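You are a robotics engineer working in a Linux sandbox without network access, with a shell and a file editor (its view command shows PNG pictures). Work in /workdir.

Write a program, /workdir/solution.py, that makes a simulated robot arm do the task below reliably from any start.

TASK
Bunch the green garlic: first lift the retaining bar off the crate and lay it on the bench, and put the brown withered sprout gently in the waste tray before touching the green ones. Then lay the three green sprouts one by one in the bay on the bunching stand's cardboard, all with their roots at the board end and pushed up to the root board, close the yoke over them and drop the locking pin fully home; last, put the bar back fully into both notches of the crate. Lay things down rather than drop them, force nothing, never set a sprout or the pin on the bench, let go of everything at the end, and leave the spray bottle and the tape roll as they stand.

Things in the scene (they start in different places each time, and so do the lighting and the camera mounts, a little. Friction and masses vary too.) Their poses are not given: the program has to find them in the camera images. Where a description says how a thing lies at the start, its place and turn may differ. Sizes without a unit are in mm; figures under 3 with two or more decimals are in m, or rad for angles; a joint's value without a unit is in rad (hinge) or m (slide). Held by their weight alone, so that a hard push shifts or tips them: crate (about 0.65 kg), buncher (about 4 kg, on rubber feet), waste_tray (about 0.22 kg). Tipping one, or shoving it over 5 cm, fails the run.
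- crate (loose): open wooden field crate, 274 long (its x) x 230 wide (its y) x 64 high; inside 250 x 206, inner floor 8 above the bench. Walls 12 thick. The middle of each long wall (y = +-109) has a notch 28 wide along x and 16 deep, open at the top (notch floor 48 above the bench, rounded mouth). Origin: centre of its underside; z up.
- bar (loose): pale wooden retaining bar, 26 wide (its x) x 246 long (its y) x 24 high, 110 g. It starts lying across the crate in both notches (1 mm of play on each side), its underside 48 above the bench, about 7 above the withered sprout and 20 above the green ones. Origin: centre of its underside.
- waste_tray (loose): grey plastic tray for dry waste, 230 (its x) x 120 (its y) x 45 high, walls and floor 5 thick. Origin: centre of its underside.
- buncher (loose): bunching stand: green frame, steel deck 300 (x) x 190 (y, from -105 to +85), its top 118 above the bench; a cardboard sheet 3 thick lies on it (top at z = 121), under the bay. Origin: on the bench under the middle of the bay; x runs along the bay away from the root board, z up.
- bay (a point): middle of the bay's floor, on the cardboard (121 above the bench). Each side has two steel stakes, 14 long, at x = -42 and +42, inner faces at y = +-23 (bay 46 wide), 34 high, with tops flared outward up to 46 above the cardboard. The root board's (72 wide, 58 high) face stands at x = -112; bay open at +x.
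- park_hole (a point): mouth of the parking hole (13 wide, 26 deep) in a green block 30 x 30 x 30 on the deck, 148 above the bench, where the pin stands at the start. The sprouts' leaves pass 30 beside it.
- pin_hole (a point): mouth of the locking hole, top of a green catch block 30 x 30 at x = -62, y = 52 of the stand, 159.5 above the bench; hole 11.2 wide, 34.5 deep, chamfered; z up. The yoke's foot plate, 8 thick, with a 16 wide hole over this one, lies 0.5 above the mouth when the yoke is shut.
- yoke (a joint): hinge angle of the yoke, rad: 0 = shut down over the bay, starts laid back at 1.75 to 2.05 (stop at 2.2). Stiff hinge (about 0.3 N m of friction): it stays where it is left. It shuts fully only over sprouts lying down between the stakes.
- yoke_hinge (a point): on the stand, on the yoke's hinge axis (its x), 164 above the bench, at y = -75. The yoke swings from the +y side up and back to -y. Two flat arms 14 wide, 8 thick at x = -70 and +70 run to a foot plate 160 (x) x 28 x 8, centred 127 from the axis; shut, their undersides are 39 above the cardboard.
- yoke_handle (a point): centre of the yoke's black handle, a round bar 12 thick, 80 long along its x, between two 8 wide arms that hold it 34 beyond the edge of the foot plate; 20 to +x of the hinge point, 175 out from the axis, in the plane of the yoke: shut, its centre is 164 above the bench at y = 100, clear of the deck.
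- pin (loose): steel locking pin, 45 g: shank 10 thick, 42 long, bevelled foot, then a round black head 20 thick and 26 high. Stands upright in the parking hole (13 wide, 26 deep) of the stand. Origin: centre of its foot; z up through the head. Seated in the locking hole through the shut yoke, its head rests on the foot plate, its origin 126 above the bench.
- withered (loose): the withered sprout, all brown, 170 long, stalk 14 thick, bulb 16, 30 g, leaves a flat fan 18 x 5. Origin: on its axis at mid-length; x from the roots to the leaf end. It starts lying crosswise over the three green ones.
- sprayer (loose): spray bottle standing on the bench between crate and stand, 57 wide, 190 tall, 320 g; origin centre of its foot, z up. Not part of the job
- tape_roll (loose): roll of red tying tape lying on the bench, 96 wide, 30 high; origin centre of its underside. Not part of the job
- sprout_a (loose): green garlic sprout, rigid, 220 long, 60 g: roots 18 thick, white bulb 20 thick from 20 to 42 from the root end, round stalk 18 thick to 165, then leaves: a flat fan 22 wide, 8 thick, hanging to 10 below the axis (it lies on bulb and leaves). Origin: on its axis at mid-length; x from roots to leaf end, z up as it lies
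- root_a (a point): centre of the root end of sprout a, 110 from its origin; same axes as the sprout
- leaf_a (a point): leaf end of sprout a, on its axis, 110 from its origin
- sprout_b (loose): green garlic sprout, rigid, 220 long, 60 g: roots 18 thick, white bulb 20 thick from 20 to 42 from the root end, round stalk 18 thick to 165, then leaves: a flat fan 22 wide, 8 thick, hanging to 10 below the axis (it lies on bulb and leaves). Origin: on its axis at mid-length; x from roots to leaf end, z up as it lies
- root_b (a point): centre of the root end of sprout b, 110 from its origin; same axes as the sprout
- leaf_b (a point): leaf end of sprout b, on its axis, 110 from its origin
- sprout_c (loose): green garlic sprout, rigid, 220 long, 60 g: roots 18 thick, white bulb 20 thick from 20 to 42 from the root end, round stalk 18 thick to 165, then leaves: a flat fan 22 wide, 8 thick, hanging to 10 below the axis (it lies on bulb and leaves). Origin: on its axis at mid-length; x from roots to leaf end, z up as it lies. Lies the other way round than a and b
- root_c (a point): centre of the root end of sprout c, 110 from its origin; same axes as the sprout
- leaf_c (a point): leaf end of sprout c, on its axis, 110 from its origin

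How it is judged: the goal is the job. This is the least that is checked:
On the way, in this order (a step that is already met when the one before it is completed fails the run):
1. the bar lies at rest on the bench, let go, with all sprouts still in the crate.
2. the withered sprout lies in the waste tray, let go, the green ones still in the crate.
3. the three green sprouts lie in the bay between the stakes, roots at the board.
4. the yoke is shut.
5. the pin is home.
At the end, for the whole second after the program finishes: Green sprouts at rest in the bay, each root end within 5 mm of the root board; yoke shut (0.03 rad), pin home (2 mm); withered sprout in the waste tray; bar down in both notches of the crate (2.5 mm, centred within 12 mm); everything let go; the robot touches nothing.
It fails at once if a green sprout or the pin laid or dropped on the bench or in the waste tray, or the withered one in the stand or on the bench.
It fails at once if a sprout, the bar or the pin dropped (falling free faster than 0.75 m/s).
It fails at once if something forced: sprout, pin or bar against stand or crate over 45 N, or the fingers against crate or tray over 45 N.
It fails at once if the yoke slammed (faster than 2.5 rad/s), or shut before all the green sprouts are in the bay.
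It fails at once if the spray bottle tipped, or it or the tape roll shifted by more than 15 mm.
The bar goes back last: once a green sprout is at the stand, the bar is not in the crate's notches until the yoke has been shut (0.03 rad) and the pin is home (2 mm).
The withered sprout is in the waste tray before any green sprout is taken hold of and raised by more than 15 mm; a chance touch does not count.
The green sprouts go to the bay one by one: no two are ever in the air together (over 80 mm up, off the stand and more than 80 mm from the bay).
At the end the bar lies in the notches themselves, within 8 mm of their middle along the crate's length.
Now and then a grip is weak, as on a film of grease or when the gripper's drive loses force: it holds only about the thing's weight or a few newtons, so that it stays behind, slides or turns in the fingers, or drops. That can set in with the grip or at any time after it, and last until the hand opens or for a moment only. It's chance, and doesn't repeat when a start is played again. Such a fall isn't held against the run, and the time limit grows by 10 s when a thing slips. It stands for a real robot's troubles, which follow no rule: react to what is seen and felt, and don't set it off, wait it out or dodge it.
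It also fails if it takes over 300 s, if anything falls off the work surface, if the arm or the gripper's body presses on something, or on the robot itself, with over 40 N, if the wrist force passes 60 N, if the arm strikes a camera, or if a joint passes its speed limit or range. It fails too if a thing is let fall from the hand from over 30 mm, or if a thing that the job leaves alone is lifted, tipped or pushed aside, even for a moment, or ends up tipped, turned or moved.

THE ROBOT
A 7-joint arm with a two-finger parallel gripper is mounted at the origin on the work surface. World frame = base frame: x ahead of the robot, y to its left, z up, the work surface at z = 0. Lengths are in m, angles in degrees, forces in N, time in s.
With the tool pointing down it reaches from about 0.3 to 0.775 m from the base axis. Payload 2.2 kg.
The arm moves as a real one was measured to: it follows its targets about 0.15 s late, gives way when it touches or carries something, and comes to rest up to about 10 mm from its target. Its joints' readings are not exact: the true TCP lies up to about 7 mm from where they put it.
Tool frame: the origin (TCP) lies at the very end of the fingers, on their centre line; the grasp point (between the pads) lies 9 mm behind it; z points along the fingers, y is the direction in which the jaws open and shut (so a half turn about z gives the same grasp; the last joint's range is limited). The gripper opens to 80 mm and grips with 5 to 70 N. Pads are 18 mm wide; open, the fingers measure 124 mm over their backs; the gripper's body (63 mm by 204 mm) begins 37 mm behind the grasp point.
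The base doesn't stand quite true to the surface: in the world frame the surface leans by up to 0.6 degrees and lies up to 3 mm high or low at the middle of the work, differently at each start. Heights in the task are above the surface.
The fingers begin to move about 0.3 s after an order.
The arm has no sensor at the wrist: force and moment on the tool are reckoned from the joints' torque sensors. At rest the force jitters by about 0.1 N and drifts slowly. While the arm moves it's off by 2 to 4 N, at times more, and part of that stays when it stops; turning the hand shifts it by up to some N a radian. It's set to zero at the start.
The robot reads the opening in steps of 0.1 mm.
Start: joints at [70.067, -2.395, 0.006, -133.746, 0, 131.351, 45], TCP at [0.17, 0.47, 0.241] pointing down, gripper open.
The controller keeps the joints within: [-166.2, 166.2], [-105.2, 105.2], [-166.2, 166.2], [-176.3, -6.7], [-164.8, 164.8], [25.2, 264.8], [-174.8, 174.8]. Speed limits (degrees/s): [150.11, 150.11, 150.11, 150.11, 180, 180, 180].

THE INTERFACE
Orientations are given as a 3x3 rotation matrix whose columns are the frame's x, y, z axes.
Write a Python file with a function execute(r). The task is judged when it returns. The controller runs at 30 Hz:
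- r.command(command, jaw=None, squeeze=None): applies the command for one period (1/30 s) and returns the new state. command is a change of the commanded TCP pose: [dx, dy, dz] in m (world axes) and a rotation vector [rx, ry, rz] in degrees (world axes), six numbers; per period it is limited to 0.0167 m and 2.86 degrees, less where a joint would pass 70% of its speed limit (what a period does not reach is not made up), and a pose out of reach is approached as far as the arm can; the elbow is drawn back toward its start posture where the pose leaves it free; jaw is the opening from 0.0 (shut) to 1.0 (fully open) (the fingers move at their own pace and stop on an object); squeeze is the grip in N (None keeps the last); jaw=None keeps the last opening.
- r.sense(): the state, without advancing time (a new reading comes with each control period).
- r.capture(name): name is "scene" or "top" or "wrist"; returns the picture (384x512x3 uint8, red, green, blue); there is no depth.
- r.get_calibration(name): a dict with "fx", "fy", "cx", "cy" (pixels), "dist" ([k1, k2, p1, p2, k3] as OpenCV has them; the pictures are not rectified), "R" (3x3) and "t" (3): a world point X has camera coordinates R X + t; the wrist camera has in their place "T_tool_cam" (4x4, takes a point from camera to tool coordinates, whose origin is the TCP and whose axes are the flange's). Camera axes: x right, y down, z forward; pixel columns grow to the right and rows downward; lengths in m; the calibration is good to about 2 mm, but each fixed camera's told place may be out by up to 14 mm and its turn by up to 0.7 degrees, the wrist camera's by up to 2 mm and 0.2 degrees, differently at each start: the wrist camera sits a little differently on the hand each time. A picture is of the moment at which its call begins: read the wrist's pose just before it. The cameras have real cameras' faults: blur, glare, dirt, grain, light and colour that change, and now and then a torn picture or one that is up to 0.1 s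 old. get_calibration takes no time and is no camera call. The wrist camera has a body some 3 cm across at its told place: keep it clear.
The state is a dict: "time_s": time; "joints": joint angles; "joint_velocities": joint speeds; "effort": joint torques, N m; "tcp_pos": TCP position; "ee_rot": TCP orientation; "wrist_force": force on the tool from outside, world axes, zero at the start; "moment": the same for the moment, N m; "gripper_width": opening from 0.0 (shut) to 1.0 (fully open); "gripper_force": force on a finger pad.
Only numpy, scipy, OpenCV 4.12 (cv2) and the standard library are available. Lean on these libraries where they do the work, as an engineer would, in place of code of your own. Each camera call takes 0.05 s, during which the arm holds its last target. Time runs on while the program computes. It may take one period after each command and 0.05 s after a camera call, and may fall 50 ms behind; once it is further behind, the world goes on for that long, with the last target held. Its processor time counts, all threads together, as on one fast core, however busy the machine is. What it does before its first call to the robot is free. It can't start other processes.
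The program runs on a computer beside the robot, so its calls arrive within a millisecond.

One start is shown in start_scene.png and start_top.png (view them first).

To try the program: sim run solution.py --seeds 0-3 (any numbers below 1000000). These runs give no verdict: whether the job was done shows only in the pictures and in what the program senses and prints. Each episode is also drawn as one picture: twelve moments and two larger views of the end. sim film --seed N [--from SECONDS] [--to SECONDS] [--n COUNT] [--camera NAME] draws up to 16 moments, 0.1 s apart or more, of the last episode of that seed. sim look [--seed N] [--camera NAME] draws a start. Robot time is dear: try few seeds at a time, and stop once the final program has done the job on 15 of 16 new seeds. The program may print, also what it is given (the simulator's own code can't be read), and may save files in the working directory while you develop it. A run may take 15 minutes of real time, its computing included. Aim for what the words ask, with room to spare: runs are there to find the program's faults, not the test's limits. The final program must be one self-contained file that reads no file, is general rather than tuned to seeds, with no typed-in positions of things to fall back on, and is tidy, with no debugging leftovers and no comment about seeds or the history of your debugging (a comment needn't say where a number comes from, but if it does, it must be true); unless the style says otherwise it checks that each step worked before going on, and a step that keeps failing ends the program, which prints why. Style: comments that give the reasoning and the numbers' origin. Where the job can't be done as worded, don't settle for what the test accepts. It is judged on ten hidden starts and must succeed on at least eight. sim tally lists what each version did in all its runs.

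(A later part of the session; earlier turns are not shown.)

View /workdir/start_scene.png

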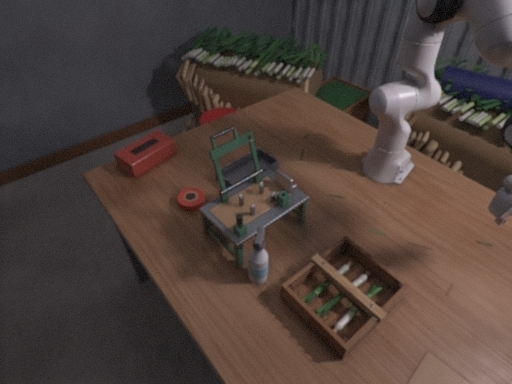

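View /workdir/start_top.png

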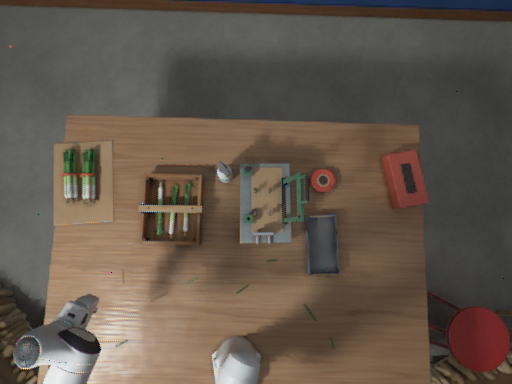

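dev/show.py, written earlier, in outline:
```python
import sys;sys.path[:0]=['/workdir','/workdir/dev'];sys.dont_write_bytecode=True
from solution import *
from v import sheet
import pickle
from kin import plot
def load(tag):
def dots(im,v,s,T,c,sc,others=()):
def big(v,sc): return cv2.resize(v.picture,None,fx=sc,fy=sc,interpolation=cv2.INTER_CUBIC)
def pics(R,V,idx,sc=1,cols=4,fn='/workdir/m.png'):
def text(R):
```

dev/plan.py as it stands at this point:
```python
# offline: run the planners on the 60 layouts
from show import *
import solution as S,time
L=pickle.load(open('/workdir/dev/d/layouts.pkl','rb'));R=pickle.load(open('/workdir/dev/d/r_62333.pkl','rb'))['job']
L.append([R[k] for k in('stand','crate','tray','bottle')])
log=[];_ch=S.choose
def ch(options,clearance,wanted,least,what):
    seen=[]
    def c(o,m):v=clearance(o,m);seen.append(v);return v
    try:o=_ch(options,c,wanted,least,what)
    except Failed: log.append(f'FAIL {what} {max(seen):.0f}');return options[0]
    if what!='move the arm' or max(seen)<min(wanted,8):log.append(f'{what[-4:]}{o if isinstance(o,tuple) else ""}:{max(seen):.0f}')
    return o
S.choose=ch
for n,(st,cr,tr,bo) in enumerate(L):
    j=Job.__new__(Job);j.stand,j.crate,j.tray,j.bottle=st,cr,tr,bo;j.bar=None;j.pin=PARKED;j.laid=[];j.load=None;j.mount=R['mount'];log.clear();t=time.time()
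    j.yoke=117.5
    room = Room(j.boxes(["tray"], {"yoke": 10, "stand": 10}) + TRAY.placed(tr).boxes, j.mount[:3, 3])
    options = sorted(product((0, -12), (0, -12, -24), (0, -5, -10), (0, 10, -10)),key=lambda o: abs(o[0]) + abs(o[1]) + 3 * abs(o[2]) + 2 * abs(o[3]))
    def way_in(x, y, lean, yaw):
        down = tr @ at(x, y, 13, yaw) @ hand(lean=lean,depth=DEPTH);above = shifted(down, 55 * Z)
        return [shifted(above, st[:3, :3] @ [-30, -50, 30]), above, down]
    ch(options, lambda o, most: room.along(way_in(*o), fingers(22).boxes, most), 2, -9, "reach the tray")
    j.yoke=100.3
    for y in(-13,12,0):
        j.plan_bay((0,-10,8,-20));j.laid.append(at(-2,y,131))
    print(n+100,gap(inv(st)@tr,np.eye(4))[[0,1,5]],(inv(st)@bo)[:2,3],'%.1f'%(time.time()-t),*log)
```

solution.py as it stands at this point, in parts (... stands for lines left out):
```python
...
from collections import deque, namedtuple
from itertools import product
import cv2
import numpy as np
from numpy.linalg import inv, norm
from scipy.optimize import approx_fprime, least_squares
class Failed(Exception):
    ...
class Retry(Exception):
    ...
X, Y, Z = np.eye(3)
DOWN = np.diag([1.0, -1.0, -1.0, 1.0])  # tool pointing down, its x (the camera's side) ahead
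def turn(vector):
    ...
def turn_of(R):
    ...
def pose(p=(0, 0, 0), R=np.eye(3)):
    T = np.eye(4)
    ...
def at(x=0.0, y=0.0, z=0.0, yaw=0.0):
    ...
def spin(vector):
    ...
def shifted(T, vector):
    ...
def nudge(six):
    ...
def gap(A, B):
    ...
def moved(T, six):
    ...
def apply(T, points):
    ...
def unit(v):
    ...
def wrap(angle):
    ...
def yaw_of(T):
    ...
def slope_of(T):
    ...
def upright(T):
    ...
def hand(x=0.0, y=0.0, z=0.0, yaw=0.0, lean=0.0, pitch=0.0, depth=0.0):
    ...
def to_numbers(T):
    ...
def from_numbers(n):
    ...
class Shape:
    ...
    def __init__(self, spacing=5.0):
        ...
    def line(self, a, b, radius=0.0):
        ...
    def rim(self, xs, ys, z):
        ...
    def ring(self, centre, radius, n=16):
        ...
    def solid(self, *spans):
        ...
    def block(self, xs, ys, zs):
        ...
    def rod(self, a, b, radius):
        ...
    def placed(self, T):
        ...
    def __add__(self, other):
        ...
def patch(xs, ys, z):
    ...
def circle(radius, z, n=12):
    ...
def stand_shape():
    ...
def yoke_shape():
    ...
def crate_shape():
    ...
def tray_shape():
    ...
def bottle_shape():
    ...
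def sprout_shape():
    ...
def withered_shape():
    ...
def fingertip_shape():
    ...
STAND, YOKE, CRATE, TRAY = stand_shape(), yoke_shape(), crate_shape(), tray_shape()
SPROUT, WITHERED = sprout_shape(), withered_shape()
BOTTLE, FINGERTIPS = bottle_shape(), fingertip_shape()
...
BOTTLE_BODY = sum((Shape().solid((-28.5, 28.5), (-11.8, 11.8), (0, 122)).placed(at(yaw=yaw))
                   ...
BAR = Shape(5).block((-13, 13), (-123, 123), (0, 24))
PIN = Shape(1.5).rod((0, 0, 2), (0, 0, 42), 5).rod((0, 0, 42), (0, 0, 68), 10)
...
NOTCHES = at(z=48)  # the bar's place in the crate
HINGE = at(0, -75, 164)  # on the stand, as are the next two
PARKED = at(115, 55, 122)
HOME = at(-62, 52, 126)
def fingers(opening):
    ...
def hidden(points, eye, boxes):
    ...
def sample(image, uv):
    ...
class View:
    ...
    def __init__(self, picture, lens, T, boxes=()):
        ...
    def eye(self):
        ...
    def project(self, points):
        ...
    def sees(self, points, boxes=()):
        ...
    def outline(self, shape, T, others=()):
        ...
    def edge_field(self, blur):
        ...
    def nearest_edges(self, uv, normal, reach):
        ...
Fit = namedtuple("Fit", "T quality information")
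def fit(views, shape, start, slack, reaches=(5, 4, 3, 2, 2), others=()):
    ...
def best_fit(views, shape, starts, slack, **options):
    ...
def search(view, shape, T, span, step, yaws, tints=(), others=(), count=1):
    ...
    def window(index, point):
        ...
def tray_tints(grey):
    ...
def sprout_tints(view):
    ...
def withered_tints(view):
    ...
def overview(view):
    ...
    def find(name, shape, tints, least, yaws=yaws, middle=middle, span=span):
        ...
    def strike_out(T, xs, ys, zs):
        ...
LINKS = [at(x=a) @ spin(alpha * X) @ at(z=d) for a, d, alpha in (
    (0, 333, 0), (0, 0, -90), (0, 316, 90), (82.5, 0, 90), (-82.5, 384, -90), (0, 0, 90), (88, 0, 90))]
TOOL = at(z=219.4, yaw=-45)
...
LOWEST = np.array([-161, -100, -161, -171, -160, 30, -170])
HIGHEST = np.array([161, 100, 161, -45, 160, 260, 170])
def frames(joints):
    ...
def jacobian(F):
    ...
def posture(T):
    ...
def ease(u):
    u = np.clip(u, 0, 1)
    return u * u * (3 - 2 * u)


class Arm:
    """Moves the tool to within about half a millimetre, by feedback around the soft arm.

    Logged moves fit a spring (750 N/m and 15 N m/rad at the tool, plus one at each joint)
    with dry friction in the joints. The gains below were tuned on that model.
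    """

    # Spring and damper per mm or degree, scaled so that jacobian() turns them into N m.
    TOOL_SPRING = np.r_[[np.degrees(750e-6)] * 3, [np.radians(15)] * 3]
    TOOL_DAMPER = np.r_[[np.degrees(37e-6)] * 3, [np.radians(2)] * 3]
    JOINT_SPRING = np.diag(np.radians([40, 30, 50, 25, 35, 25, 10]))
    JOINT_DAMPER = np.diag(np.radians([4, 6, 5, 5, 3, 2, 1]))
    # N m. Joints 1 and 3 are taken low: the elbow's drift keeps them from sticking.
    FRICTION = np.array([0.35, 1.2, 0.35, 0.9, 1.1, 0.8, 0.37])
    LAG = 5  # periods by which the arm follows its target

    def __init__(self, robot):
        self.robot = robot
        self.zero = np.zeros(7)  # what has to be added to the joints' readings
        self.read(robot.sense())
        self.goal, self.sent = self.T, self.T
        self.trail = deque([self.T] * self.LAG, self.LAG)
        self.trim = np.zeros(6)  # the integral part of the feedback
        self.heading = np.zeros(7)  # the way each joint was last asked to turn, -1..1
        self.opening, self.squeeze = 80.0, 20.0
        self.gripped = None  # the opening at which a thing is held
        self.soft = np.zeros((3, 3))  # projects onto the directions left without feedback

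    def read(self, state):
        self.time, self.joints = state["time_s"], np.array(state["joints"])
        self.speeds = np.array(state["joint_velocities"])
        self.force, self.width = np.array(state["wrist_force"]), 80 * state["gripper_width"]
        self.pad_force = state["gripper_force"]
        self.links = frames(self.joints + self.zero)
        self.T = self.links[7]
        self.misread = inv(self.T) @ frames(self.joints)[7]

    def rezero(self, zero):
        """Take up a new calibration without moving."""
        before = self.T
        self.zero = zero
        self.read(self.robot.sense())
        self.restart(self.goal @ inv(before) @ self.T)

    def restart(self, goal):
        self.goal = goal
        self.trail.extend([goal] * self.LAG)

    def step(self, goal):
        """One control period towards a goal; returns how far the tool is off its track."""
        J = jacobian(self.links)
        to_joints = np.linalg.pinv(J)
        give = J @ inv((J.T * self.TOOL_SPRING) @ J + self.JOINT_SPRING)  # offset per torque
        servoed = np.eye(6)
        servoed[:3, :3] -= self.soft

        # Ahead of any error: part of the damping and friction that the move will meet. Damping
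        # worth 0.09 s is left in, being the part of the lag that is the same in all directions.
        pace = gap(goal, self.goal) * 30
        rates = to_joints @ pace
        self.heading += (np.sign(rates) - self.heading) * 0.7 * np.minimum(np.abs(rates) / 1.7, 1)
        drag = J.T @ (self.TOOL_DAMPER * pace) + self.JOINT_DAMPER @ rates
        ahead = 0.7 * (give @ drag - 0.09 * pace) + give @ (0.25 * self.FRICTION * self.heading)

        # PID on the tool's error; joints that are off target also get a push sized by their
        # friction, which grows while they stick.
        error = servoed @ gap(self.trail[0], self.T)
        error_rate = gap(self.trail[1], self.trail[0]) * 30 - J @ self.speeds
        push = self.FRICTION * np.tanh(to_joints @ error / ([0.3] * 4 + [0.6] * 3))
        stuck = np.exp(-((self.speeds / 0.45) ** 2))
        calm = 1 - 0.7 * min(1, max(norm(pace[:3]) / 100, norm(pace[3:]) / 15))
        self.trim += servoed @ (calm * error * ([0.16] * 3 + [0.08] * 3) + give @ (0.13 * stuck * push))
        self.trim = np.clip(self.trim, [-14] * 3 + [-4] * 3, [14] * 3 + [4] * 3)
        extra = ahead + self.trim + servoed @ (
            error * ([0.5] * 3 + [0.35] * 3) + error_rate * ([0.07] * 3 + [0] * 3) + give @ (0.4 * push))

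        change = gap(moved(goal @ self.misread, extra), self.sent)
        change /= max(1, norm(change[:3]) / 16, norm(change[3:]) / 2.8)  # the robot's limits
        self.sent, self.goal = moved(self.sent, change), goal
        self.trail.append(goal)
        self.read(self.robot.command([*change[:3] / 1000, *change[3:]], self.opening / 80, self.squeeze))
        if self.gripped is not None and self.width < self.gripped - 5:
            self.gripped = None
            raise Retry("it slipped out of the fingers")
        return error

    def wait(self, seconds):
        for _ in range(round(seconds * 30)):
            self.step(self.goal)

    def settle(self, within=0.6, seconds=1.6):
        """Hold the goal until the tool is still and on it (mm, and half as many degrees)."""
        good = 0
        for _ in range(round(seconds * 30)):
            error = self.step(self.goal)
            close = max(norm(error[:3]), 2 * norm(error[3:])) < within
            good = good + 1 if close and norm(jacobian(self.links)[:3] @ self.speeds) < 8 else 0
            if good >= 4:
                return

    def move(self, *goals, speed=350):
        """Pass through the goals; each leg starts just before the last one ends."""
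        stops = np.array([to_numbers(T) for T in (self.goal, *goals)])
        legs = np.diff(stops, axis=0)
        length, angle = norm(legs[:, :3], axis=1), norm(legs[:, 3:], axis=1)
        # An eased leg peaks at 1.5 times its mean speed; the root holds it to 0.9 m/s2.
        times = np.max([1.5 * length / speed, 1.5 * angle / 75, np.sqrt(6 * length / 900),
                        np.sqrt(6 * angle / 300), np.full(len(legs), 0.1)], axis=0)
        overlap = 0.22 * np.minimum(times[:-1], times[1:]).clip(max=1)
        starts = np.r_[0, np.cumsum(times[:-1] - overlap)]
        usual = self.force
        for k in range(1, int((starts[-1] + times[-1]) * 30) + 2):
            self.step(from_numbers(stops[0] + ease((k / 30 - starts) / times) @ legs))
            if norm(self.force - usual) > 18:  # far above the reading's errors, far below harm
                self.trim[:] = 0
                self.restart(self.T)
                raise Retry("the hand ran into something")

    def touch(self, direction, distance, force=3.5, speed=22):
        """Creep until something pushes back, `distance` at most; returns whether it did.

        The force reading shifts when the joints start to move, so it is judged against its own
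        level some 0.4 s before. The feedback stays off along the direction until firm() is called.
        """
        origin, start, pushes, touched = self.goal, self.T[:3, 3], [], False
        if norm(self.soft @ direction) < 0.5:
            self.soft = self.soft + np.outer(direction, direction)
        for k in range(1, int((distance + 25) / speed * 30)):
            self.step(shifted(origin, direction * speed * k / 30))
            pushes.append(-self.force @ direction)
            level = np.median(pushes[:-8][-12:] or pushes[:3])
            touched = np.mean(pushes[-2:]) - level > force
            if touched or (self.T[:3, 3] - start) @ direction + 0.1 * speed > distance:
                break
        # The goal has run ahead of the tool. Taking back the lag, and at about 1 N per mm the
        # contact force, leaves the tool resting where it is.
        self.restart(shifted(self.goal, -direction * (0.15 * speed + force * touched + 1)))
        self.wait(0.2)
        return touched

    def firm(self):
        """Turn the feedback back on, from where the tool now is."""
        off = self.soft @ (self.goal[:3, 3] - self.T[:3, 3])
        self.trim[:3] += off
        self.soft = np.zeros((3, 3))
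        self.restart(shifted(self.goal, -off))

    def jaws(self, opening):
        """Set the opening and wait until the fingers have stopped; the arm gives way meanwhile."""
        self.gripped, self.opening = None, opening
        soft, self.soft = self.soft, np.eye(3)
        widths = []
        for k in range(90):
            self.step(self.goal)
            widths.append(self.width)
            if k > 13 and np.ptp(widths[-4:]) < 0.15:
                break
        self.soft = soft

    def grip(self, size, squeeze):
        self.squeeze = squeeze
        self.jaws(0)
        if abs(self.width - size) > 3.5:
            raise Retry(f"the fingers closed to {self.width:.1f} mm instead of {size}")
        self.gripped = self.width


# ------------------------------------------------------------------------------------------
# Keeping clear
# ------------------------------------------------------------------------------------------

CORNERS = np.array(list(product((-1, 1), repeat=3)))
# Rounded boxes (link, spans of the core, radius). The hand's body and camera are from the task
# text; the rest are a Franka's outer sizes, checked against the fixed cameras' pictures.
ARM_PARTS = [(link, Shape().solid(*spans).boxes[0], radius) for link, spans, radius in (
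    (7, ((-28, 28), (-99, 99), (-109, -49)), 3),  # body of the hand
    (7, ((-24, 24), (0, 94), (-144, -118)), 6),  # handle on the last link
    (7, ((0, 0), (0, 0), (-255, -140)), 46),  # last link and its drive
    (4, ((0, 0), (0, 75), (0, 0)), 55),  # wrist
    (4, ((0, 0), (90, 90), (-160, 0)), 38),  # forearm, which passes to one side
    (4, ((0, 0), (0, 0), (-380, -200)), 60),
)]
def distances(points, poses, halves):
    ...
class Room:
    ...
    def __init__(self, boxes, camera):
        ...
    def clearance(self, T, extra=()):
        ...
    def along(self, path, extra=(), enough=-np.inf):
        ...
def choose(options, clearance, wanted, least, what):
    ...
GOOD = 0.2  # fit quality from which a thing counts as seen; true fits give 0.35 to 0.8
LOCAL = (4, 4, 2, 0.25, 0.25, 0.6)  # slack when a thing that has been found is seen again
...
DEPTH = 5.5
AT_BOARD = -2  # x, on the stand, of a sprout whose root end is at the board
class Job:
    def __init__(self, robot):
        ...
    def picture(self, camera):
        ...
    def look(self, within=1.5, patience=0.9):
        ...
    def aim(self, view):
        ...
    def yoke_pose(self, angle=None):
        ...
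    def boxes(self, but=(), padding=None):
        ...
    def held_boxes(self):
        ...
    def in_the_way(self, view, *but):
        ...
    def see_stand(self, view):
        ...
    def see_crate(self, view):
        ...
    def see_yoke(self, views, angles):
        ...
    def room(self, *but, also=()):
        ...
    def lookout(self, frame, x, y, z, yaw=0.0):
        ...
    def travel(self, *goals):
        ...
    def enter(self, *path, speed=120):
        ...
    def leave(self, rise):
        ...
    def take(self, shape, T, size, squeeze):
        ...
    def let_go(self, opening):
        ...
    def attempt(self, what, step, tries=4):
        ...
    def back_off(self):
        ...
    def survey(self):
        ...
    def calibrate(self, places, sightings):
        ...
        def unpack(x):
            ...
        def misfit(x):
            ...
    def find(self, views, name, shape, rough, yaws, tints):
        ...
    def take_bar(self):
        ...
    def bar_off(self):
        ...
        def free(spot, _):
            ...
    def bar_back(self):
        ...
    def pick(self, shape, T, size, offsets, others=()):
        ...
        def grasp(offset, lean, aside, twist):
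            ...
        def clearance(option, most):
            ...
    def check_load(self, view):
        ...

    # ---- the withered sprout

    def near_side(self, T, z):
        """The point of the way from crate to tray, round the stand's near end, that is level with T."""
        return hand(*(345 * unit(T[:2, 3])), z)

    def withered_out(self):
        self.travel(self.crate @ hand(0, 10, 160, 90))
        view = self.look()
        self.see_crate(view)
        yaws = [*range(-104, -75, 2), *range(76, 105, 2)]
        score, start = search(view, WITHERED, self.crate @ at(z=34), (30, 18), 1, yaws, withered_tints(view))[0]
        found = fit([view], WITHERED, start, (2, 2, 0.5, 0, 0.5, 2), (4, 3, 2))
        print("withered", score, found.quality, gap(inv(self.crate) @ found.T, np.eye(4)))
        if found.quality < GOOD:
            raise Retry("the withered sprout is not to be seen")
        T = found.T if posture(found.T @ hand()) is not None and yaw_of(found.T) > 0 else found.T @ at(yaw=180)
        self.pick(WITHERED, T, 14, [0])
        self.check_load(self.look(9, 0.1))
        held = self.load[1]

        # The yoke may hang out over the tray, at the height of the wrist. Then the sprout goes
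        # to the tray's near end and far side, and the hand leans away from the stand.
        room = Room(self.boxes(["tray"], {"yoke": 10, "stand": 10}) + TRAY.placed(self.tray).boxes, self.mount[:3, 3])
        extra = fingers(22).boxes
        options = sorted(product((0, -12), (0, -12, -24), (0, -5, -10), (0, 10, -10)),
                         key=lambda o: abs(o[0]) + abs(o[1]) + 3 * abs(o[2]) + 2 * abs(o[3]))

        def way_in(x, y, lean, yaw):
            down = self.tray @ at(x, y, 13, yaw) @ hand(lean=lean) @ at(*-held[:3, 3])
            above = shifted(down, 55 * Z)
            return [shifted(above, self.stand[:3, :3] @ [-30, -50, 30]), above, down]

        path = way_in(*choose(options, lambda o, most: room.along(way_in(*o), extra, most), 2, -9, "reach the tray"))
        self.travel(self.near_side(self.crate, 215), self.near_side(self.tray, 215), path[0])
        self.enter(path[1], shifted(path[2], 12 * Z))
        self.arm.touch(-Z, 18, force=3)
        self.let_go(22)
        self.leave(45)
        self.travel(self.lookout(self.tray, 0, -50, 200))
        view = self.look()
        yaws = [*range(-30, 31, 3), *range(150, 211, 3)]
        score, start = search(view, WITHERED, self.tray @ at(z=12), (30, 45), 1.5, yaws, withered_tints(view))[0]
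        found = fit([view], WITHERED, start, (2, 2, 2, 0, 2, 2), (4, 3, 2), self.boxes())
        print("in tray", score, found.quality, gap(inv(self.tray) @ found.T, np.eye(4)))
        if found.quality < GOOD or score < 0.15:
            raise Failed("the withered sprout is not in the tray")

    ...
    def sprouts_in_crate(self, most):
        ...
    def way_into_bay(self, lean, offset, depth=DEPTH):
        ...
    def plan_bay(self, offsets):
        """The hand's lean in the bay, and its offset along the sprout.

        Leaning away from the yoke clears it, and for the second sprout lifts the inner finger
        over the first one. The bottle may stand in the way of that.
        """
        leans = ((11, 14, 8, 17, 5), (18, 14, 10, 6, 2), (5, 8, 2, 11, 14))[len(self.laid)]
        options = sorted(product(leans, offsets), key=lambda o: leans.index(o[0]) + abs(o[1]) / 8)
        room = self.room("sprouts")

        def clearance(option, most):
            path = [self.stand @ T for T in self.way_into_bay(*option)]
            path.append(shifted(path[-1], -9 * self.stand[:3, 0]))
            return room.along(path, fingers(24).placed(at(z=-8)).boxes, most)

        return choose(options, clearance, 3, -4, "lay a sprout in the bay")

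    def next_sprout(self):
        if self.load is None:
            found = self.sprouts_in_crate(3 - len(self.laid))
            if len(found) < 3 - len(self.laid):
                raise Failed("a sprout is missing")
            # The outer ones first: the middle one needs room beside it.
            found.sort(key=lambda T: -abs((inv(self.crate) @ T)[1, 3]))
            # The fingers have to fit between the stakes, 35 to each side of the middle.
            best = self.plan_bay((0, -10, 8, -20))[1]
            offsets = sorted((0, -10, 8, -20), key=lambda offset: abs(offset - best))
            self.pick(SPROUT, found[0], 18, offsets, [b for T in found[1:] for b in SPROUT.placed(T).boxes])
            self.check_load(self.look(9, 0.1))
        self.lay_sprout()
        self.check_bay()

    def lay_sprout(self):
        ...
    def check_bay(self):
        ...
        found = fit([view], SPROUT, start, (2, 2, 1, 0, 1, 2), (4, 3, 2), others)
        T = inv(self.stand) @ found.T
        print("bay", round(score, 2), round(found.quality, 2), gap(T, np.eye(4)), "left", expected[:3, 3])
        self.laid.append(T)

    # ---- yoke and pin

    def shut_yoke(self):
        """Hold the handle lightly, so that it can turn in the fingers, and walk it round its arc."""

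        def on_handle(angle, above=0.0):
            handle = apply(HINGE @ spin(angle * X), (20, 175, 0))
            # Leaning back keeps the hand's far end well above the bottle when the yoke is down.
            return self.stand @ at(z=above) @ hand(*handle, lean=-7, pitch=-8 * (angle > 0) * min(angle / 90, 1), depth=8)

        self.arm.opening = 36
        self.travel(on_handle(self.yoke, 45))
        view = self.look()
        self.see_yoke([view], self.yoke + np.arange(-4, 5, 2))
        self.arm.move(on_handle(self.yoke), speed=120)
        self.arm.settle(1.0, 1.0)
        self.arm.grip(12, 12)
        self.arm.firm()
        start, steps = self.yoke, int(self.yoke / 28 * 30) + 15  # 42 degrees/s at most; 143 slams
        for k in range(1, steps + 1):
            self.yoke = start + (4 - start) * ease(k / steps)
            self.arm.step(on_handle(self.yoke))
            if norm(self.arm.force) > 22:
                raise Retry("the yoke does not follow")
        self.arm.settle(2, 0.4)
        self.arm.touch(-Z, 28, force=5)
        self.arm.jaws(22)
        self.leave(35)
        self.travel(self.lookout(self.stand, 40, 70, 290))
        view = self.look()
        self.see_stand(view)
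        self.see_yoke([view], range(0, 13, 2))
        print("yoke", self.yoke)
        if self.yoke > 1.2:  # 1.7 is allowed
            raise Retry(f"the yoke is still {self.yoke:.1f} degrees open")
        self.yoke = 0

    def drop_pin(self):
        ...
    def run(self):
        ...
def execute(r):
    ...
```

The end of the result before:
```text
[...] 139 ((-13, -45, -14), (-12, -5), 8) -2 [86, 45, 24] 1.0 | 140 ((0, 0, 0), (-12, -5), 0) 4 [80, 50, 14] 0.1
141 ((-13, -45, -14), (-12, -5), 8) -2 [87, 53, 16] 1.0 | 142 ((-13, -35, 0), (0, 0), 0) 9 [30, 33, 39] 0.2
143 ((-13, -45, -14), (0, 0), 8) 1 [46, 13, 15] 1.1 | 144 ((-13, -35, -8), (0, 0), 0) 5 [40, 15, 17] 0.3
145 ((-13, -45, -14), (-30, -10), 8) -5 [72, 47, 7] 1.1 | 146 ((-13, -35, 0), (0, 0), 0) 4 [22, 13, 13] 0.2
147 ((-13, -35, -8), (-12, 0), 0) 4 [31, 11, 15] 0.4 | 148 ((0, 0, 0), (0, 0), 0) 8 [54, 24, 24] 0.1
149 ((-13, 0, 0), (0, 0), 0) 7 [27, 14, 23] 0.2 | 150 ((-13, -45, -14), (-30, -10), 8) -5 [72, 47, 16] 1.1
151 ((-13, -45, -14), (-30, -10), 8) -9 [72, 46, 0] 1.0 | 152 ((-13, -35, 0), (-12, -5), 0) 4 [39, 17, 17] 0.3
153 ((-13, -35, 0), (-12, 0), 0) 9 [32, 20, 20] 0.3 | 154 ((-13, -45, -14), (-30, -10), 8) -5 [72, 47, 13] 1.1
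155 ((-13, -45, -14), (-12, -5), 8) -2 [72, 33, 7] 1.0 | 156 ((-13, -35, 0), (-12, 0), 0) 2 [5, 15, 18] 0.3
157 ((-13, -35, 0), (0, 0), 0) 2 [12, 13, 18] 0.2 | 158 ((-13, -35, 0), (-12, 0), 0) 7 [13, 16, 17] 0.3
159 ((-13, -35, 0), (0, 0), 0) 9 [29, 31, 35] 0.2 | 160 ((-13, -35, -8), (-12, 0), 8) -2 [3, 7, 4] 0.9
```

```bash
cd /workdir; python3 - <<'E'
s=open('solution.py').read()
def rep(a,b):
    global s
    assert s.count(a)==1,(s.count(a),a); s=s.replace(a,b)
def between(a,b,new):
    global s
    i=s.index(a);j=s.index(b,i); s=s[:i]+new+s[j:]
rep("    (7, ((-28, 28), (-99, 99), (-109, -49)), 3),  # body of the hand\n","    (7, ((-21, 21), (-99, 99), (-109, -49)), 3),  # body of the hand, which is 63 thick\n    (7, ((-22, 22), (-40, 40), (-125, -75)), 10),  # only about the flange\n")
between("    def withered_out(self):","        self.let_go(22)",'''    def way_into_tray(self, x, y, lean, yaw, offset, depth=DEPTH):
        """Tool poses down to the tray's floor; above the rim the hand can lean much further."""
        return [self.tray @ at(x, y + aside, z, yaw) @ hand(offset, lean=lean * more, depth=depth)
                for aside, z, more in ((-40, 85, 2.5), (0, 60, 2.5), (0, 24, 1.2), (0, 13, 1))]

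    def plan_tray(self, offsets):
        """Where in the tray to lay the sprout, and where along it to grip.

        The yoke may hang out over the tray at the height of the wrist. Then the sprout goes to
        the tray's near end and far side, is held nearer its roots, and the hand leans away.
        """
        # The rim may stop the hand's body up to 3 early; the sprout then sinks that much.
        rim = TRAY.placed(self.tray @ at(z=-3)).boxes
        room = Room(self.boxes(["tray"], {"yoke": 10, "stand": 7}) + rim, self.mount[:3, 3])
        options = [(x, *side, yaw, offset) for x, side, yaw, offset in product(
            (0, -13), ((0, 0), (-12, 0), (-12, -5), (-24, -5), (-26, -8)), (0, 7, -7), offsets)]
        options.sort(key=lambda o: np.abs(o) @ [0.5, 1, 1, 2, 1])
        return choose(options, lambda o, most: room.along(self.way_into_tray(*o), fingers(22).boxes, most),
                      2, -3, "reach into the tray")

    def withered_out(self):
        try:
            offset = self.plan_tray((0, -32))[-1]
        except Failed:
            self.swing_yoke(102)  # still as far open as it may be at the start
            offset = self.plan_tray((0, -32))[-1]
        self.travel(self.crate @ hand(0, 10, 160, 90))
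        view = self.look()
        self.see_crate(view)
        yaws = [*range(-104, -75, 2), *range(76, 105, 2)]
        score, start = search(view, WITHERED, self.crate @ at(z=34), (30, 18), 1, yaws, withered_tints(view))[0]
        found = fit([view], WITHERED, start, (2, 2, 0.5, 0, 0.5, 2), (4, 3, 2))
        print("withered", score, found.quality, gap(inv(self.crate) @ found.T, np.eye(4)))
        if found.quality < GOOD:
            raise Retry("the withered sprout is not to be seen")
        T = found.T if offset or yaw_of(found.T) > 0 else found.T @ at(yaw=180)
        self.pick(WITHERED, T, 14, [offset])
        self.check_load(self.look(9, 0.1))
        held = self.load[1]
        path = self.way_into_tray(*self.plan_tray([offset])[:-1], -held[0, 3], -held[2, 3])
        self.travel(self.near_side(self.crate, 215), self.near_side(self.tray, 215), path[0])
        self.enter(*path[1:-1])
        self.arm.touch(-Z, 17, force=3)
''')
rep("((11, 14, 8, 17, 5), (18, 14, 10, 6, 2), (5, 8, 2, 11, 14))","((13, 16, 10, 7), (18, 14, 10, 6, 2), (6, 9, 12, 3))")
rep("return choose(options, clearance, 3, -4, \"lay a sprout in the bay\")","return choose(options, clearance, 2, -4, \"lay a sprout in the bay\")")
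s=s.replace("(0, -10, 8, -20)","(-2, -11, 7, -20)").replace("abs(o[1]) / 8)","abs(o[1] + 2) / 8)")
between("    def shut_yoke(self):","        self.travel(self.lookout(self.stand, 40, 70, 290))",'''    def swing_yoke(self, end):
        """Hold the handle lightly, so that it can turn in the fingers, and walk it round its arc."""

        def on_handle(angle, above=0.0):
            handle = apply(HINGE @ spin(angle * X), (20, 175, 0))
            # The pitch brings the raised handle within reach. The lean keeps the hand's far
            # end well above the bottle once the yoke is down.
            return self.stand @ at(z=above) @ hand(*handle, lean=-7, pitch=-10 * min(angle / 90, 1), depth=8)

        self.arm.opening = 36
        self.travel(on_handle(self.yoke, 45))
        self.see_yoke([self.look()], self.yoke + np.arange(-4, 5, 2))
        self.arm.move(on_handle(self.yoke), speed=120)
        self.arm.settle(1.0, 1.0)
        self.arm.grip(12, 12)
        start, stop = self.yoke, max(end, 4)
        steps = int(abs(stop - start) / 28 * 30) + 15  # 42 degrees/s at most; 143 is a slam
        for k in range(1, steps + 1):
            self.yoke = start + (stop - start) * ease(k / steps)
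            self.arm.step(on_handle(self.yoke))
            if norm(self.arm.force) > 22:
                raise Retry("the yoke does not follow")
        self.arm.settle(2, 0.4)
        if end == 0:  # the last 4 degrees (12 mm) go by touch
            self.arm.touch(-Z, 28, force=5)
            self.yoke = 0
        self.arm.jaws(22)
        self.leave(35)

    def shut_yoke(self):
        self.swing_yoke(0)
''')
open('solution.py','w').write(s)
E
cat > dev/plan.py <<'E'
from show import *
import solution as S,time
L=pickle.load(open('/workdir/dev/d/layouts.pkl','rb'));R=pickle.load(open('/workdir/dev/d/r_62333.pkl','rb'))['job']
L.append([R[k] for k in('stand','crate','tray','bottle')])
log=[];_ch=S.choose
def ch(options,clearance,wanted,least,what):
    seen=[]
    def c(o,m):v=clearance(o,m);seen.append(v);return v
    try:o=_ch(options,c,wanted,least,what)
    except Failed: log.append(f'FAIL {max(seen):.0f}');return options[0]
    log.append(f'{o if isinstance(o,tuple) else ""}:{max(seen):.0f}'.replace(' ',''))
    return o
S.choose=ch
for n,(st,cr,tr,bo) in enumerate(L):
    j=Job.__new__(Job);j.stand,j.crate,j.tray,j.bottle=st,cr,tr,bo;j.bar=None;j.pin=PARKED;j.laid=[];j.load=None;j.mount=R['mount'];log.clear();t=time.time()
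    for j.yoke in (117.5,109,102): j.plan_tray((0,-32))
    j.yoke=100.3
    for y in(-13,12,0):
        j.plan_bay((-2,-11,7,-20));j.laid.append(at(-2,y,131))
    print(n+100,'%.1f'%(time.time()-t),*log)
E
python3 dev/plan.py
```

```text
100 0.4 (0,0,0,0,0):4 (0,0,0,0,0):4 (0,0,0,0,0):4 (13,-2):2 (18,-2):8 (12,-2):3
101 0.5 (0,-12,-5,0,0):7 (0,0,0,0,0):8 (0,0,0,0,0):11 (13,-2):2 (18,-2):8 (12,-2):3
102 1.8 FAIL -3 (-13,-12,0,0,-32):4 (-13,-12,-5,0,0):2 (13,-2):2 (18,-2):8 (12,-2):3
103 0.6 (-13,0,0,7,0):7 (-13,0,0,7,0):7 (-13,0,0,7,0):7 (13,-2):2 (18,-2):8 (12,-2):3
104 0.5 (0,0,0,0,0):12 (0,0,0,0,0):12 (0,0,0,0,0):12 (13,-2):2 (6,-2):5 (12,-2):3
105 1.0 (-13,0,0,0,-32):12 (0,0,0,0,-32):7 (-13,-12,0,0,0):5 (13,-2):2 (18,-2):8 (12,-2):3
106 0.4 (0,0,0,0,0):12 (0,0,0,0,0):12 (0,0,0,0,0):12 (13,-2):2 (18,-2):8 (12,-2):3
107 0.4 (0,0,0,0,0):5 (0,0,0,0,0):12 (0,0,0,0,0):12 (13,-2):2 (18,-2):8 (12,-2):3
108 0.4 (-13,0,0,0,0):10 (-13,0,0,0,0):11 (-13,0,0,0,0):12 (13,-2):2 (18,-2):8 (12,-2):3
109 2.7 FAIL -7 FAIL -7 FAIL -4 (13,-2):2 (18,-2):8 (12,-2):3
110 0.4 (0,0,0,0,0):12 (0,0,0,0,0):12 (0,0,0,0,0):12 (13,-2):2 (18,-2):8 (12,-2):3
111 0.4 (0,0,0,0,0):12 (0,0,0,0,0):12 (0,0,0,0,0):12 (13,-2):2 (18,-2):8 (12,-2):3
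112 0.6 (0,0,0,0,-32):11 (-13,0,0,0,0):3 (0,0,0,0,0):3 (13,-2):2 (18,-2):8 (12,-2):3
113 0.5 (0,-12,-5,0,0):7 (-13,0,0,0,0):5 (0,0,0,0,0):12 (13,-2):2 (18,-2):8 (12,-2):3
114 3.1 FAIL -18 FAIL -7 (-13,-24,-5,-7,-32):-3 (13,-2):2 (18,-2):8 (12,-2):3
115 0.4 (-13,0,0,0,0):9 (0,0,0,0,0):3 (0,0,0,0,0):10 (13,-2):2 (18,-2):8 (12,-2):3
116 0.9 (0,0,0,0,-32):12 (0,0,0,0,-32):12 (-13,-12,-5,0,0):4 (13,-2):2 (18,-2):8 (12,-2):3
117 1.0 (-13,0,0,0,-32):12 (0,0,0,0,-32):4 (0,0,0,0,-32):6 (13,-2):2 (18,-2):8 (12,-2):3
118 1.2 (0,-12,0,0,-32):5 (0,-12,0,0,-32):5 (0,-12,0,0,-32):5 (13,-2):2 (18,-2):8 (12,-2):3
119 1.2 (-13,0,0,0,-32):5 (-13,0,0,0,-32):6 (-13,0,0,0,-32):12 (13,-2):2 (18,-2):8 (12,-2):3
120 3.0 FAIL -14 FAIL -4 FAIL -4 (13,-2):2 (18,-2):8 (12,-2):3
121 2.8 FAIL -5 (-13,-24,-5,-7,-32):-1 (-13,-12,-5,0,-32):7 (13,-2):2 (18,-2):8 (12,-2):3
122 2.7 FAIL -7 (-13,-24,-5,-7,-32):-1 (-13,-12,0,0,-32):4 (13,-2):2 (14,-2):6 (12,-2):3
123 2.6 FAIL -7 FAIL -4 (-13,-12,-5,0,-32):3 (13,-2):2 (18,-2):8 (12,-2):3
124 3.0 FAIL -35 FAIL -33 FAIL -32 (13,-2):2 (18,-2):8 (12,-2):3
125 1.3 (-13,-24,-5,-7,-32):-1 (-13,-12,-5,0,0):3 (0,-12,-5,0,0):7 (13,-2):2 (18,-2):8 (12,-2):3
126 2.8 FAIL -8 FAIL -4 (-13,-24,-5,-7,-32):-1 (13,-2):2 (18,-2):8 (12,-2):3
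127 1.6 (-13,0,0,0,-32):2 (-13,0,0,0,-32):2 (-13,0,0,0,-32):3 (13,-2):2 (18,-2):8 (12,-2):3
128 2.7 FAIL -8 (-13,-24,-5,-7,-32):-2 (-13,-12,-5,0,-32):2 (13,-2):2 (18,-2):8 (12,-2):3
129 3.0 FAIL -17 FAIL -4 FAIL -4 (13,-2):2 (18,-2):8 (12,-2):3
130 0.7 (0,0,0,0,-32):6 (0,0,0,0,-32):12 (-13,0,0,0,0):3 (13,-2):2 (18,-2):8 (12,-2):3
131 2.9 FAIL -31 FAIL -22 FAIL -13 (13,-2):2 (18,-2):8 (12,-2):3
132 1.6 (-13,-12,-5,0,-32):4 (-13,0,0,0,-32):4 (-13,0,0,0,-32):10 (13,-2):2 (18,-2):8 (12,-2):3
133 3.1 FAIL -32 FAIL -23 FAIL -10 (13,-2):2 (18,-2):8 (12,-2):3
134 1.5 (-13,-12,-5,7,-32):-0 (-13,-12,-5,0,0):3 (0,-12,-5,0,0):7 (13,-2):2 (18,-2):8 (12,-2):3
135 0.7 (0,0,0,0,-32):12 (-13,-12,-5,0,0):6 (-13,0,0,0,0):4 (13,-2):2 (18,-2):8 (12,-2):3
136 0.9 (-13,-12,0,0,-32):4 (-13,-12,-5,0,0):5 (-13,0,0,0,0):4 (13,-2):2 (18,-2):8 (12,-2):3
137 0.3 (0,0,0,0,0):12 (0,0,0,0,0):12 (0,0,0,0,0):12 (13,-2):2 (18,-2):8 (12,-2):3
138 0.3 (0,0,0,0,0):10 (0,0,0,0,0):12 (0,0,0,0,0):12 (13,-2):2 (18,-2):8 (12,-2):3
139 2.6 FAIL -5 (-13,-12,-5,7,-32):1 (-13,0,0,0,-32):2 (13,-2):2 (14,-2):4 (12,-2):3
140 0.4 (0,-12,-5,0,0):4 (0,0,0,0,0):7 (0,0,0,0,0):11 (13,-2):2 (18,-2):8 (12,-2):3
141 2.7 FAIL -7 FAIL -4 (-13,-12,-5,7,-32):2 (13,-2):2 (18,-2):8 (12,-2):3
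142 0.8 (0,0,0,0,-32):8 (0,0,0,0,-32):12 (-13,0,0,0,0):4 (13,-2):2 (18,-2):8 (12,-2):3
143 1.9 FAIL -4 (-13,-12,0,0,-32):3 (-13,-12,-5,-7,0):3 (13,-2):2 (18,-2):8 (12,-2):3
144 1.0 (-13,0,0,0,-32):6 (-13,0,0,0,-32):6 (-13,0,0,0,-32):6 (13,-2):2 (18,-2):8 (12,-2):3
145 2.5 FAIL -33 FAIL -33 FAIL -24 (13,-2):2 (18,-2):8 (12,-2):3
146 1.0 (0,0,0,0,-32):3 (0,0,0,0,-32):3 (0,0,0,0,-32):4 (13,-2):2 (18,-2):8 (12,-2):3
147 1.9 (-13,-12,-5,7,-32):2 (-13,-12,0,0,-32):5 (-13,0,0,0,-32):7 (13,-2):2 (18,-2):8 (12,-2):3
148 0.4 (0,0,0,0,0):11 (0,0,0,0,0):11 (0,0,0,0,0):11 (16,-2):6 (18,-2):8 (12,-2):3
149 0.4 (-13,0,0,0,0):7 (0,0,0,0,0):3 (0,0,0,0,0):11 (13,-2):2 (18,-2):8 (12,-2):3
150 2.9 FAIL -25 FAIL -7 (-13,-24,-5,-7,-32):-1 (16,-2):6 (18,-2):8 (12,-2):3
151 3.1 FAIL -34 FAIL -33 FAIL -26 (13,-2):2 (18,-2):8 (12,-2):3
152 1.3 (0,-12,0,0,-32):3 (0,-12,0,0,-32):3 (0,-12,0,0,-32):3 (13,-2):2 (18,-2):8 (12,-2):3
153 1.0 (0,0,0,0,-32):4 (0,0,0,0,-32):4 (0,0,0,0,-32):4 (13,-2):2 (18,-2):8 (12,-2):3
154 3.0 FAIL -33 FAIL -26 FAIL -17 (13,-2):2 (18,-2):8 (12,-2):3
155 3.1 FAIL -11 FAIL -4 (-13,-24,-5,-7,-32):-1 (13,-2):2 (18,-2):8 (12,-2):3
156 1.9 (-13,0,0,7,-32):1 (-13,0,0,7,-32):1 (-13,-12,0,0,-32):4 (13,-2):2 (18,-2):8 (12,-2):3
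157 1.7 (-13,-12,0,0,-32):0 (-13,0,0,0,-32):5 (-13,0,0,0,-32):9 (13,-2):2 (18,-2):8 (12,-2):3
158 1.5 (-13,-12,0,0,-32):5 (-13,-12,0,0,-32):5 (-13,-12,0,0,-32):6 (13,-2):2 (18,-2):8 (12,-2):3
159 0.9 (0,0,0,0,-32):8 (0,0,0,0,-32):11 (-13,-12,-5,0,0):7 (13,-2):2 (18,-2):8 (12,-2):3
160 2.0 FAIL -6 FAIL -6 FAIL -6 (13,-2):2 (18,-2):8 (12,-2):3
```

```bash
cd /workdir; python3 - <<'E'
s=open('solution.py').read()
def between(a,b,new):
    global s
    i=s.index(a);j=s.index(b,i); s=s[:i]+new+s[j:]
between("    def way_into_tray(","        self.travel(self.crate @ hand(0, 10, 160, 90))",'''    def way_into_tray(self, x, y, lean, short, yaw, offset, depth=DEPTH):
        """Tool poses down to `short` above the tray's floor; higher up the hand can lean more."""
        high = max(2.5 * lean, -28)
        return [self.tray @ at(x, y + aside, z, yaw) @ hand(offset, lean=angle, depth=depth)
                for aside, z, angle in ((-40, 85, high), (0, 62, high), (0, 24 + short, lean), (0, 13 + short, lean))]

    def plan_tray(self, offsets):
        """Where in the tray to lay the sprout, how to lean, and where along it to grip.

        The yoke may hang out over the tray at the height of the wrist. Then the sprout goes to
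        the tray's near end and far side, is held nearer its roots, and the hand leans away. A
        strong lean lands the hand's body on the rim while the sprout is still a little short
        of the floor, so that comes last.
        """
        room = Room(self.boxes((), {"yoke": 9, "stand": 6}), self.mount[:3, 3])
        sides = (0, 0, 0), (-12, 0, 0), (-12, -6, 1), (-12, -12, 4), (-12, -19, 8), (-8, -26, 13)
        options = [(x, *side, yaw, offset)
                   for x, side, yaw, offset in product((0, -13), sides, (0, 6, -6), offsets)]
        options.sort(key=lambda o: np.abs(o) @ [0.5, 0.5, 1, 6, 2, 0.6])
        return choose(options, lambda o, most: room.along(self.way_into_tray(*o), fingers(22).boxes, most),
                      0, -6, "reach into the tray")

    def withered_out(self):
        offset = self.plan_tray((0, -40))[-1]
''')
s=s.replace("self.arm.touch(-Z, 17, force=3)","self.arm.touch(-Z, path[-2][2, 3] - self.tray[2, 3] - 2, force=3)")
open('solution.py','w').write(s)
E
sed -i 's/(117.5,109,102): j.plan_tray((0,-32))/(117.5,105): j.plan_tray((0,-40))/; /for y in/,+1d' dev/plan.py;  python3 dev/plan.py
```

```text
100 0.1 (0,0,0,0,0,0):5 (0,0,0,0,0,0):5
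101 0.2 (-13,-12,0,0,0,0):2 (0,0,0,0,0,0):8
102 0.7 (-13,-12,0,0,6,-40):1 (0,0,0,0,0,-40):2
103 0.4 (-13,0,0,0,6,0):7 (-13,0,0,0,6,0):7
104 0.1 (0,0,0,0,0,0):9 (0,0,0,0,0,0):9
105 0.4 (0,0,0,0,0,-40):9 (-13,-12,0,0,0,0):1
106 0.1 (0,0,0,0,0,0):9 (0,0,0,0,0,0):9
107 0.1 (0,0,0,0,0,0):6 (0,0,0,0,0,0):9
108 0.1 (0,0,0,0,0,0):0 (0,0,0,0,0,0):1
109 0.8 (-13,0,0,0,-6,-40):0 (-13,0,0,0,0,-40):2
110 0.1 (0,0,0,0,0,0):9 (0,0,0,0,0,0):9
111 0.1 (0,0,0,0,0,0):9 (0,0,0,0,0,0):9
112 0.3 (0,0,0,0,0,-40):9 (0,-12,0,0,0,0):5
113 0.2 (0,-12,-6,1,0,0):5 (0,0,0,0,0,0):9
114 1.7 (0,-8,-26,13,0,0):1 (-13,-12,-12,4,0,-40):3
115 0.2 (-13,0,0,0,0,0):9 (0,0,0,0,0,0):8
116 0.3 (0,0,0,0,0,-40):9 (-13,0,0,0,0,0):0
117 0.5 (0,0,0,0,0,-40):9 (0,0,0,0,0,-40):9
118 0.5 (0,-12,0,0,0,-40):6 (0,-12,0,0,0,-40):6
119 0.5 (0,0,0,0,0,-40):2 (0,0,0,0,0,-40):7
120 1.4 (0,-8,-26,13,0,0):1 (0,-12,-12,4,0,-40):3
121 1.0 (0,-12,-12,4,0,-40):2 (-13,-12,0,0,0,-40):2
122 1.2 (0,-8,-26,13,0,0):1 (-13,-12,0,0,0,-40):5
123 1.1 (0,-8,-26,13,0,0):1 (-13,-12,0,0,0,-40):3
124 2.1 (-13,-8,-26,13,6,-40):-3 (-13,-8,-26,13,0,0):0
125 0.7 (-13,-12,-12,4,0,0):3 (0,-12,-6,1,0,0):5
126 1.3 (0,-8,-26,13,0,0):1 (0,-12,-12,4,0,0):3
127 0.6 (-13,0,0,0,0,-40):9 (0,-12,0,0,0,-40):1
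128 1.1 (0,-8,-26,13,0,0):1 (-13,-12,0,0,0,-40):2
129 1.6 (0,-8,-26,13,0,-40):1 (0,-12,-12,4,0,-40):1
130 0.3 (0,0,0,0,0,-40):9 (-13,0,0,0,0,0):1
131 2.1 (0,-8,-26,13,0,-40):1 (0,-8,-26,13,0,0):1
132 0.6 (-13,0,0,0,0,-40):8 (0,0,0,0,0,-40):4
133 1.9 (-13,-8,-26,13,0,0):1 (0,-8,-26,13,0,0):1
134 0.6 (0,-12,-6,1,0,-40):0 (0,-12,-6,1,0,0):5
135 0.3 (0,0,0,0,0,-40):9 (-13,0,0,0,0,0):2
136 0.3 (0,-12,0,0,0,-40):2 (0,-12,0,0,0,0):1
137 0.1 (0,0,0,0,0,0):9 (0,0,0,0,0,0):9
138 0.1 (0,0,0,0,0,0):9 (0,0,0,0,0,0):9
139 0.9 (-13,-12,-12,4,0,-40):3 (0,-12,0,0,0,-40):2
140 0.1 (-13,0,0,0,0,0):0 (0,0,0,0,0,0):8
141 1.1 (0,-12,-12,4,0,-40):2 (0,-12,-12,4,0,0):3
142 0.3 (0,0,0,0,0,-40):9 (-13,0,0,0,0,0):3
143 0.8 (-13,-12,-6,1,6,-40):1 (0,0,0,0,0,-40):3
144 0.4 (0,0,0,0,0,-40):2 (0,0,0,0,0,-40):2
145 1.9 (0,-8,-26,13,0,-40):1 (0,-8,-26,13,0,0):1
146 0.5 (0,0,0,0,0,-40):6 (0,0,0,0,0,-40):6
147 0.5 (-13,0,0,0,0,-40):5 (0,0,0,0,0,-40):1
148 0.1 (0,0,0,0,0,0):8 (0,0,0,0,0,0):8
149 0.2 (-13,0,0,0,0,0):8 (0,0,0,0,0,0):8
150 1.6 (0,-8,-26,13,0,0):1 (-13,-12,-12,4,0,-40):3
151 2.3 FAIL -12 (-13,-12,-19,8,-6,-40):0
152 0.6 (0,-12,0,0,0,-40):4 (0,-12,0,0,0,-40):4
153 0.5 (0,0,0,0,0,-40):4 (0,0,0,0,0,-40):4
154 1.9 (-13,-8,-26,13,0,0):1 (0,-8,-26,13,0,0):1
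155 1.3 (0,-8,-26,13,0,0):1 (0,-12,-12,4,0,0):3
156 0.6 (-13,0,0,0,0,-40):3 (-13,0,0,0,0,-40):3
157 0.5 (-13,0,0,0,0,-40):8 (0,0,0,0,0,-40):4
158 0.6 (0,-12,0,0,0,-40):1 (0,-12,0,0,0,-40):2
159 0.4 (0,0,0,0,0,-40):9 (0,0,0,0,0,-40):9
160 1.3 (-13,-12,0,0,6,-40):-0 (-13,-8,-26,13,0,0):0
```

```bash
cd /workdir; python3 - <<'E'
s=open('solution.py').read()
s=s.replace("(-12, -19, 8), (-8, -26, 13)","(-9, -18, 8), (-8, -26, 13)")
s=s.replace("""        offset = self.plan_tray((0, -40))[-1]
""","""        try:
            offset = self.plan_tray((0, -40))[-1]
        except Failed:
            self.swing_yoke(103)  # still as far open as it may be at the start
            offset = self.plan_tray((0, -40))[-1]
""").replace('0, -6, "reach into','0, -5, "reach into')
open('solution.py','w').write(s)
E
time sim run dev/rec.py --seeds 3
```

```text
seed 3: ran (49.04 s, 3.88 s of it while the program computed)
  peaks (forces smoothed over 0.04 s; joint_speed as a share of its limit): {'wrist_N': 5.6, 'joint_speed': 0.49}
  printed:
     29.4 s  done: lay the bar on the bench
    withered 0.29635629057884216 0.558117044447753 [ 5.22 -2.27 34.01 -0.03  0.03 92.79]
    load [ 2.43 -0.63 -3.1   0.    1.67 -0.45] 0.37
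    in tray 0.11049643158912659 0.7967853276947489 [-11.64 -11.96  11.91  -0.02   0.42   7.47]
    Stopped: the withered sprout is not in the tray
    rec 62333 zero [ 0.   -0.78 -0.78 -1.32  1.13  0.46  1.08] yoke 112.69400312978361
seed 3 drawn, picture: /workdir/pics/film_16_3.png
1 run

real	1m24.959s
user	0m0.034s
sys	0m0.012s
```

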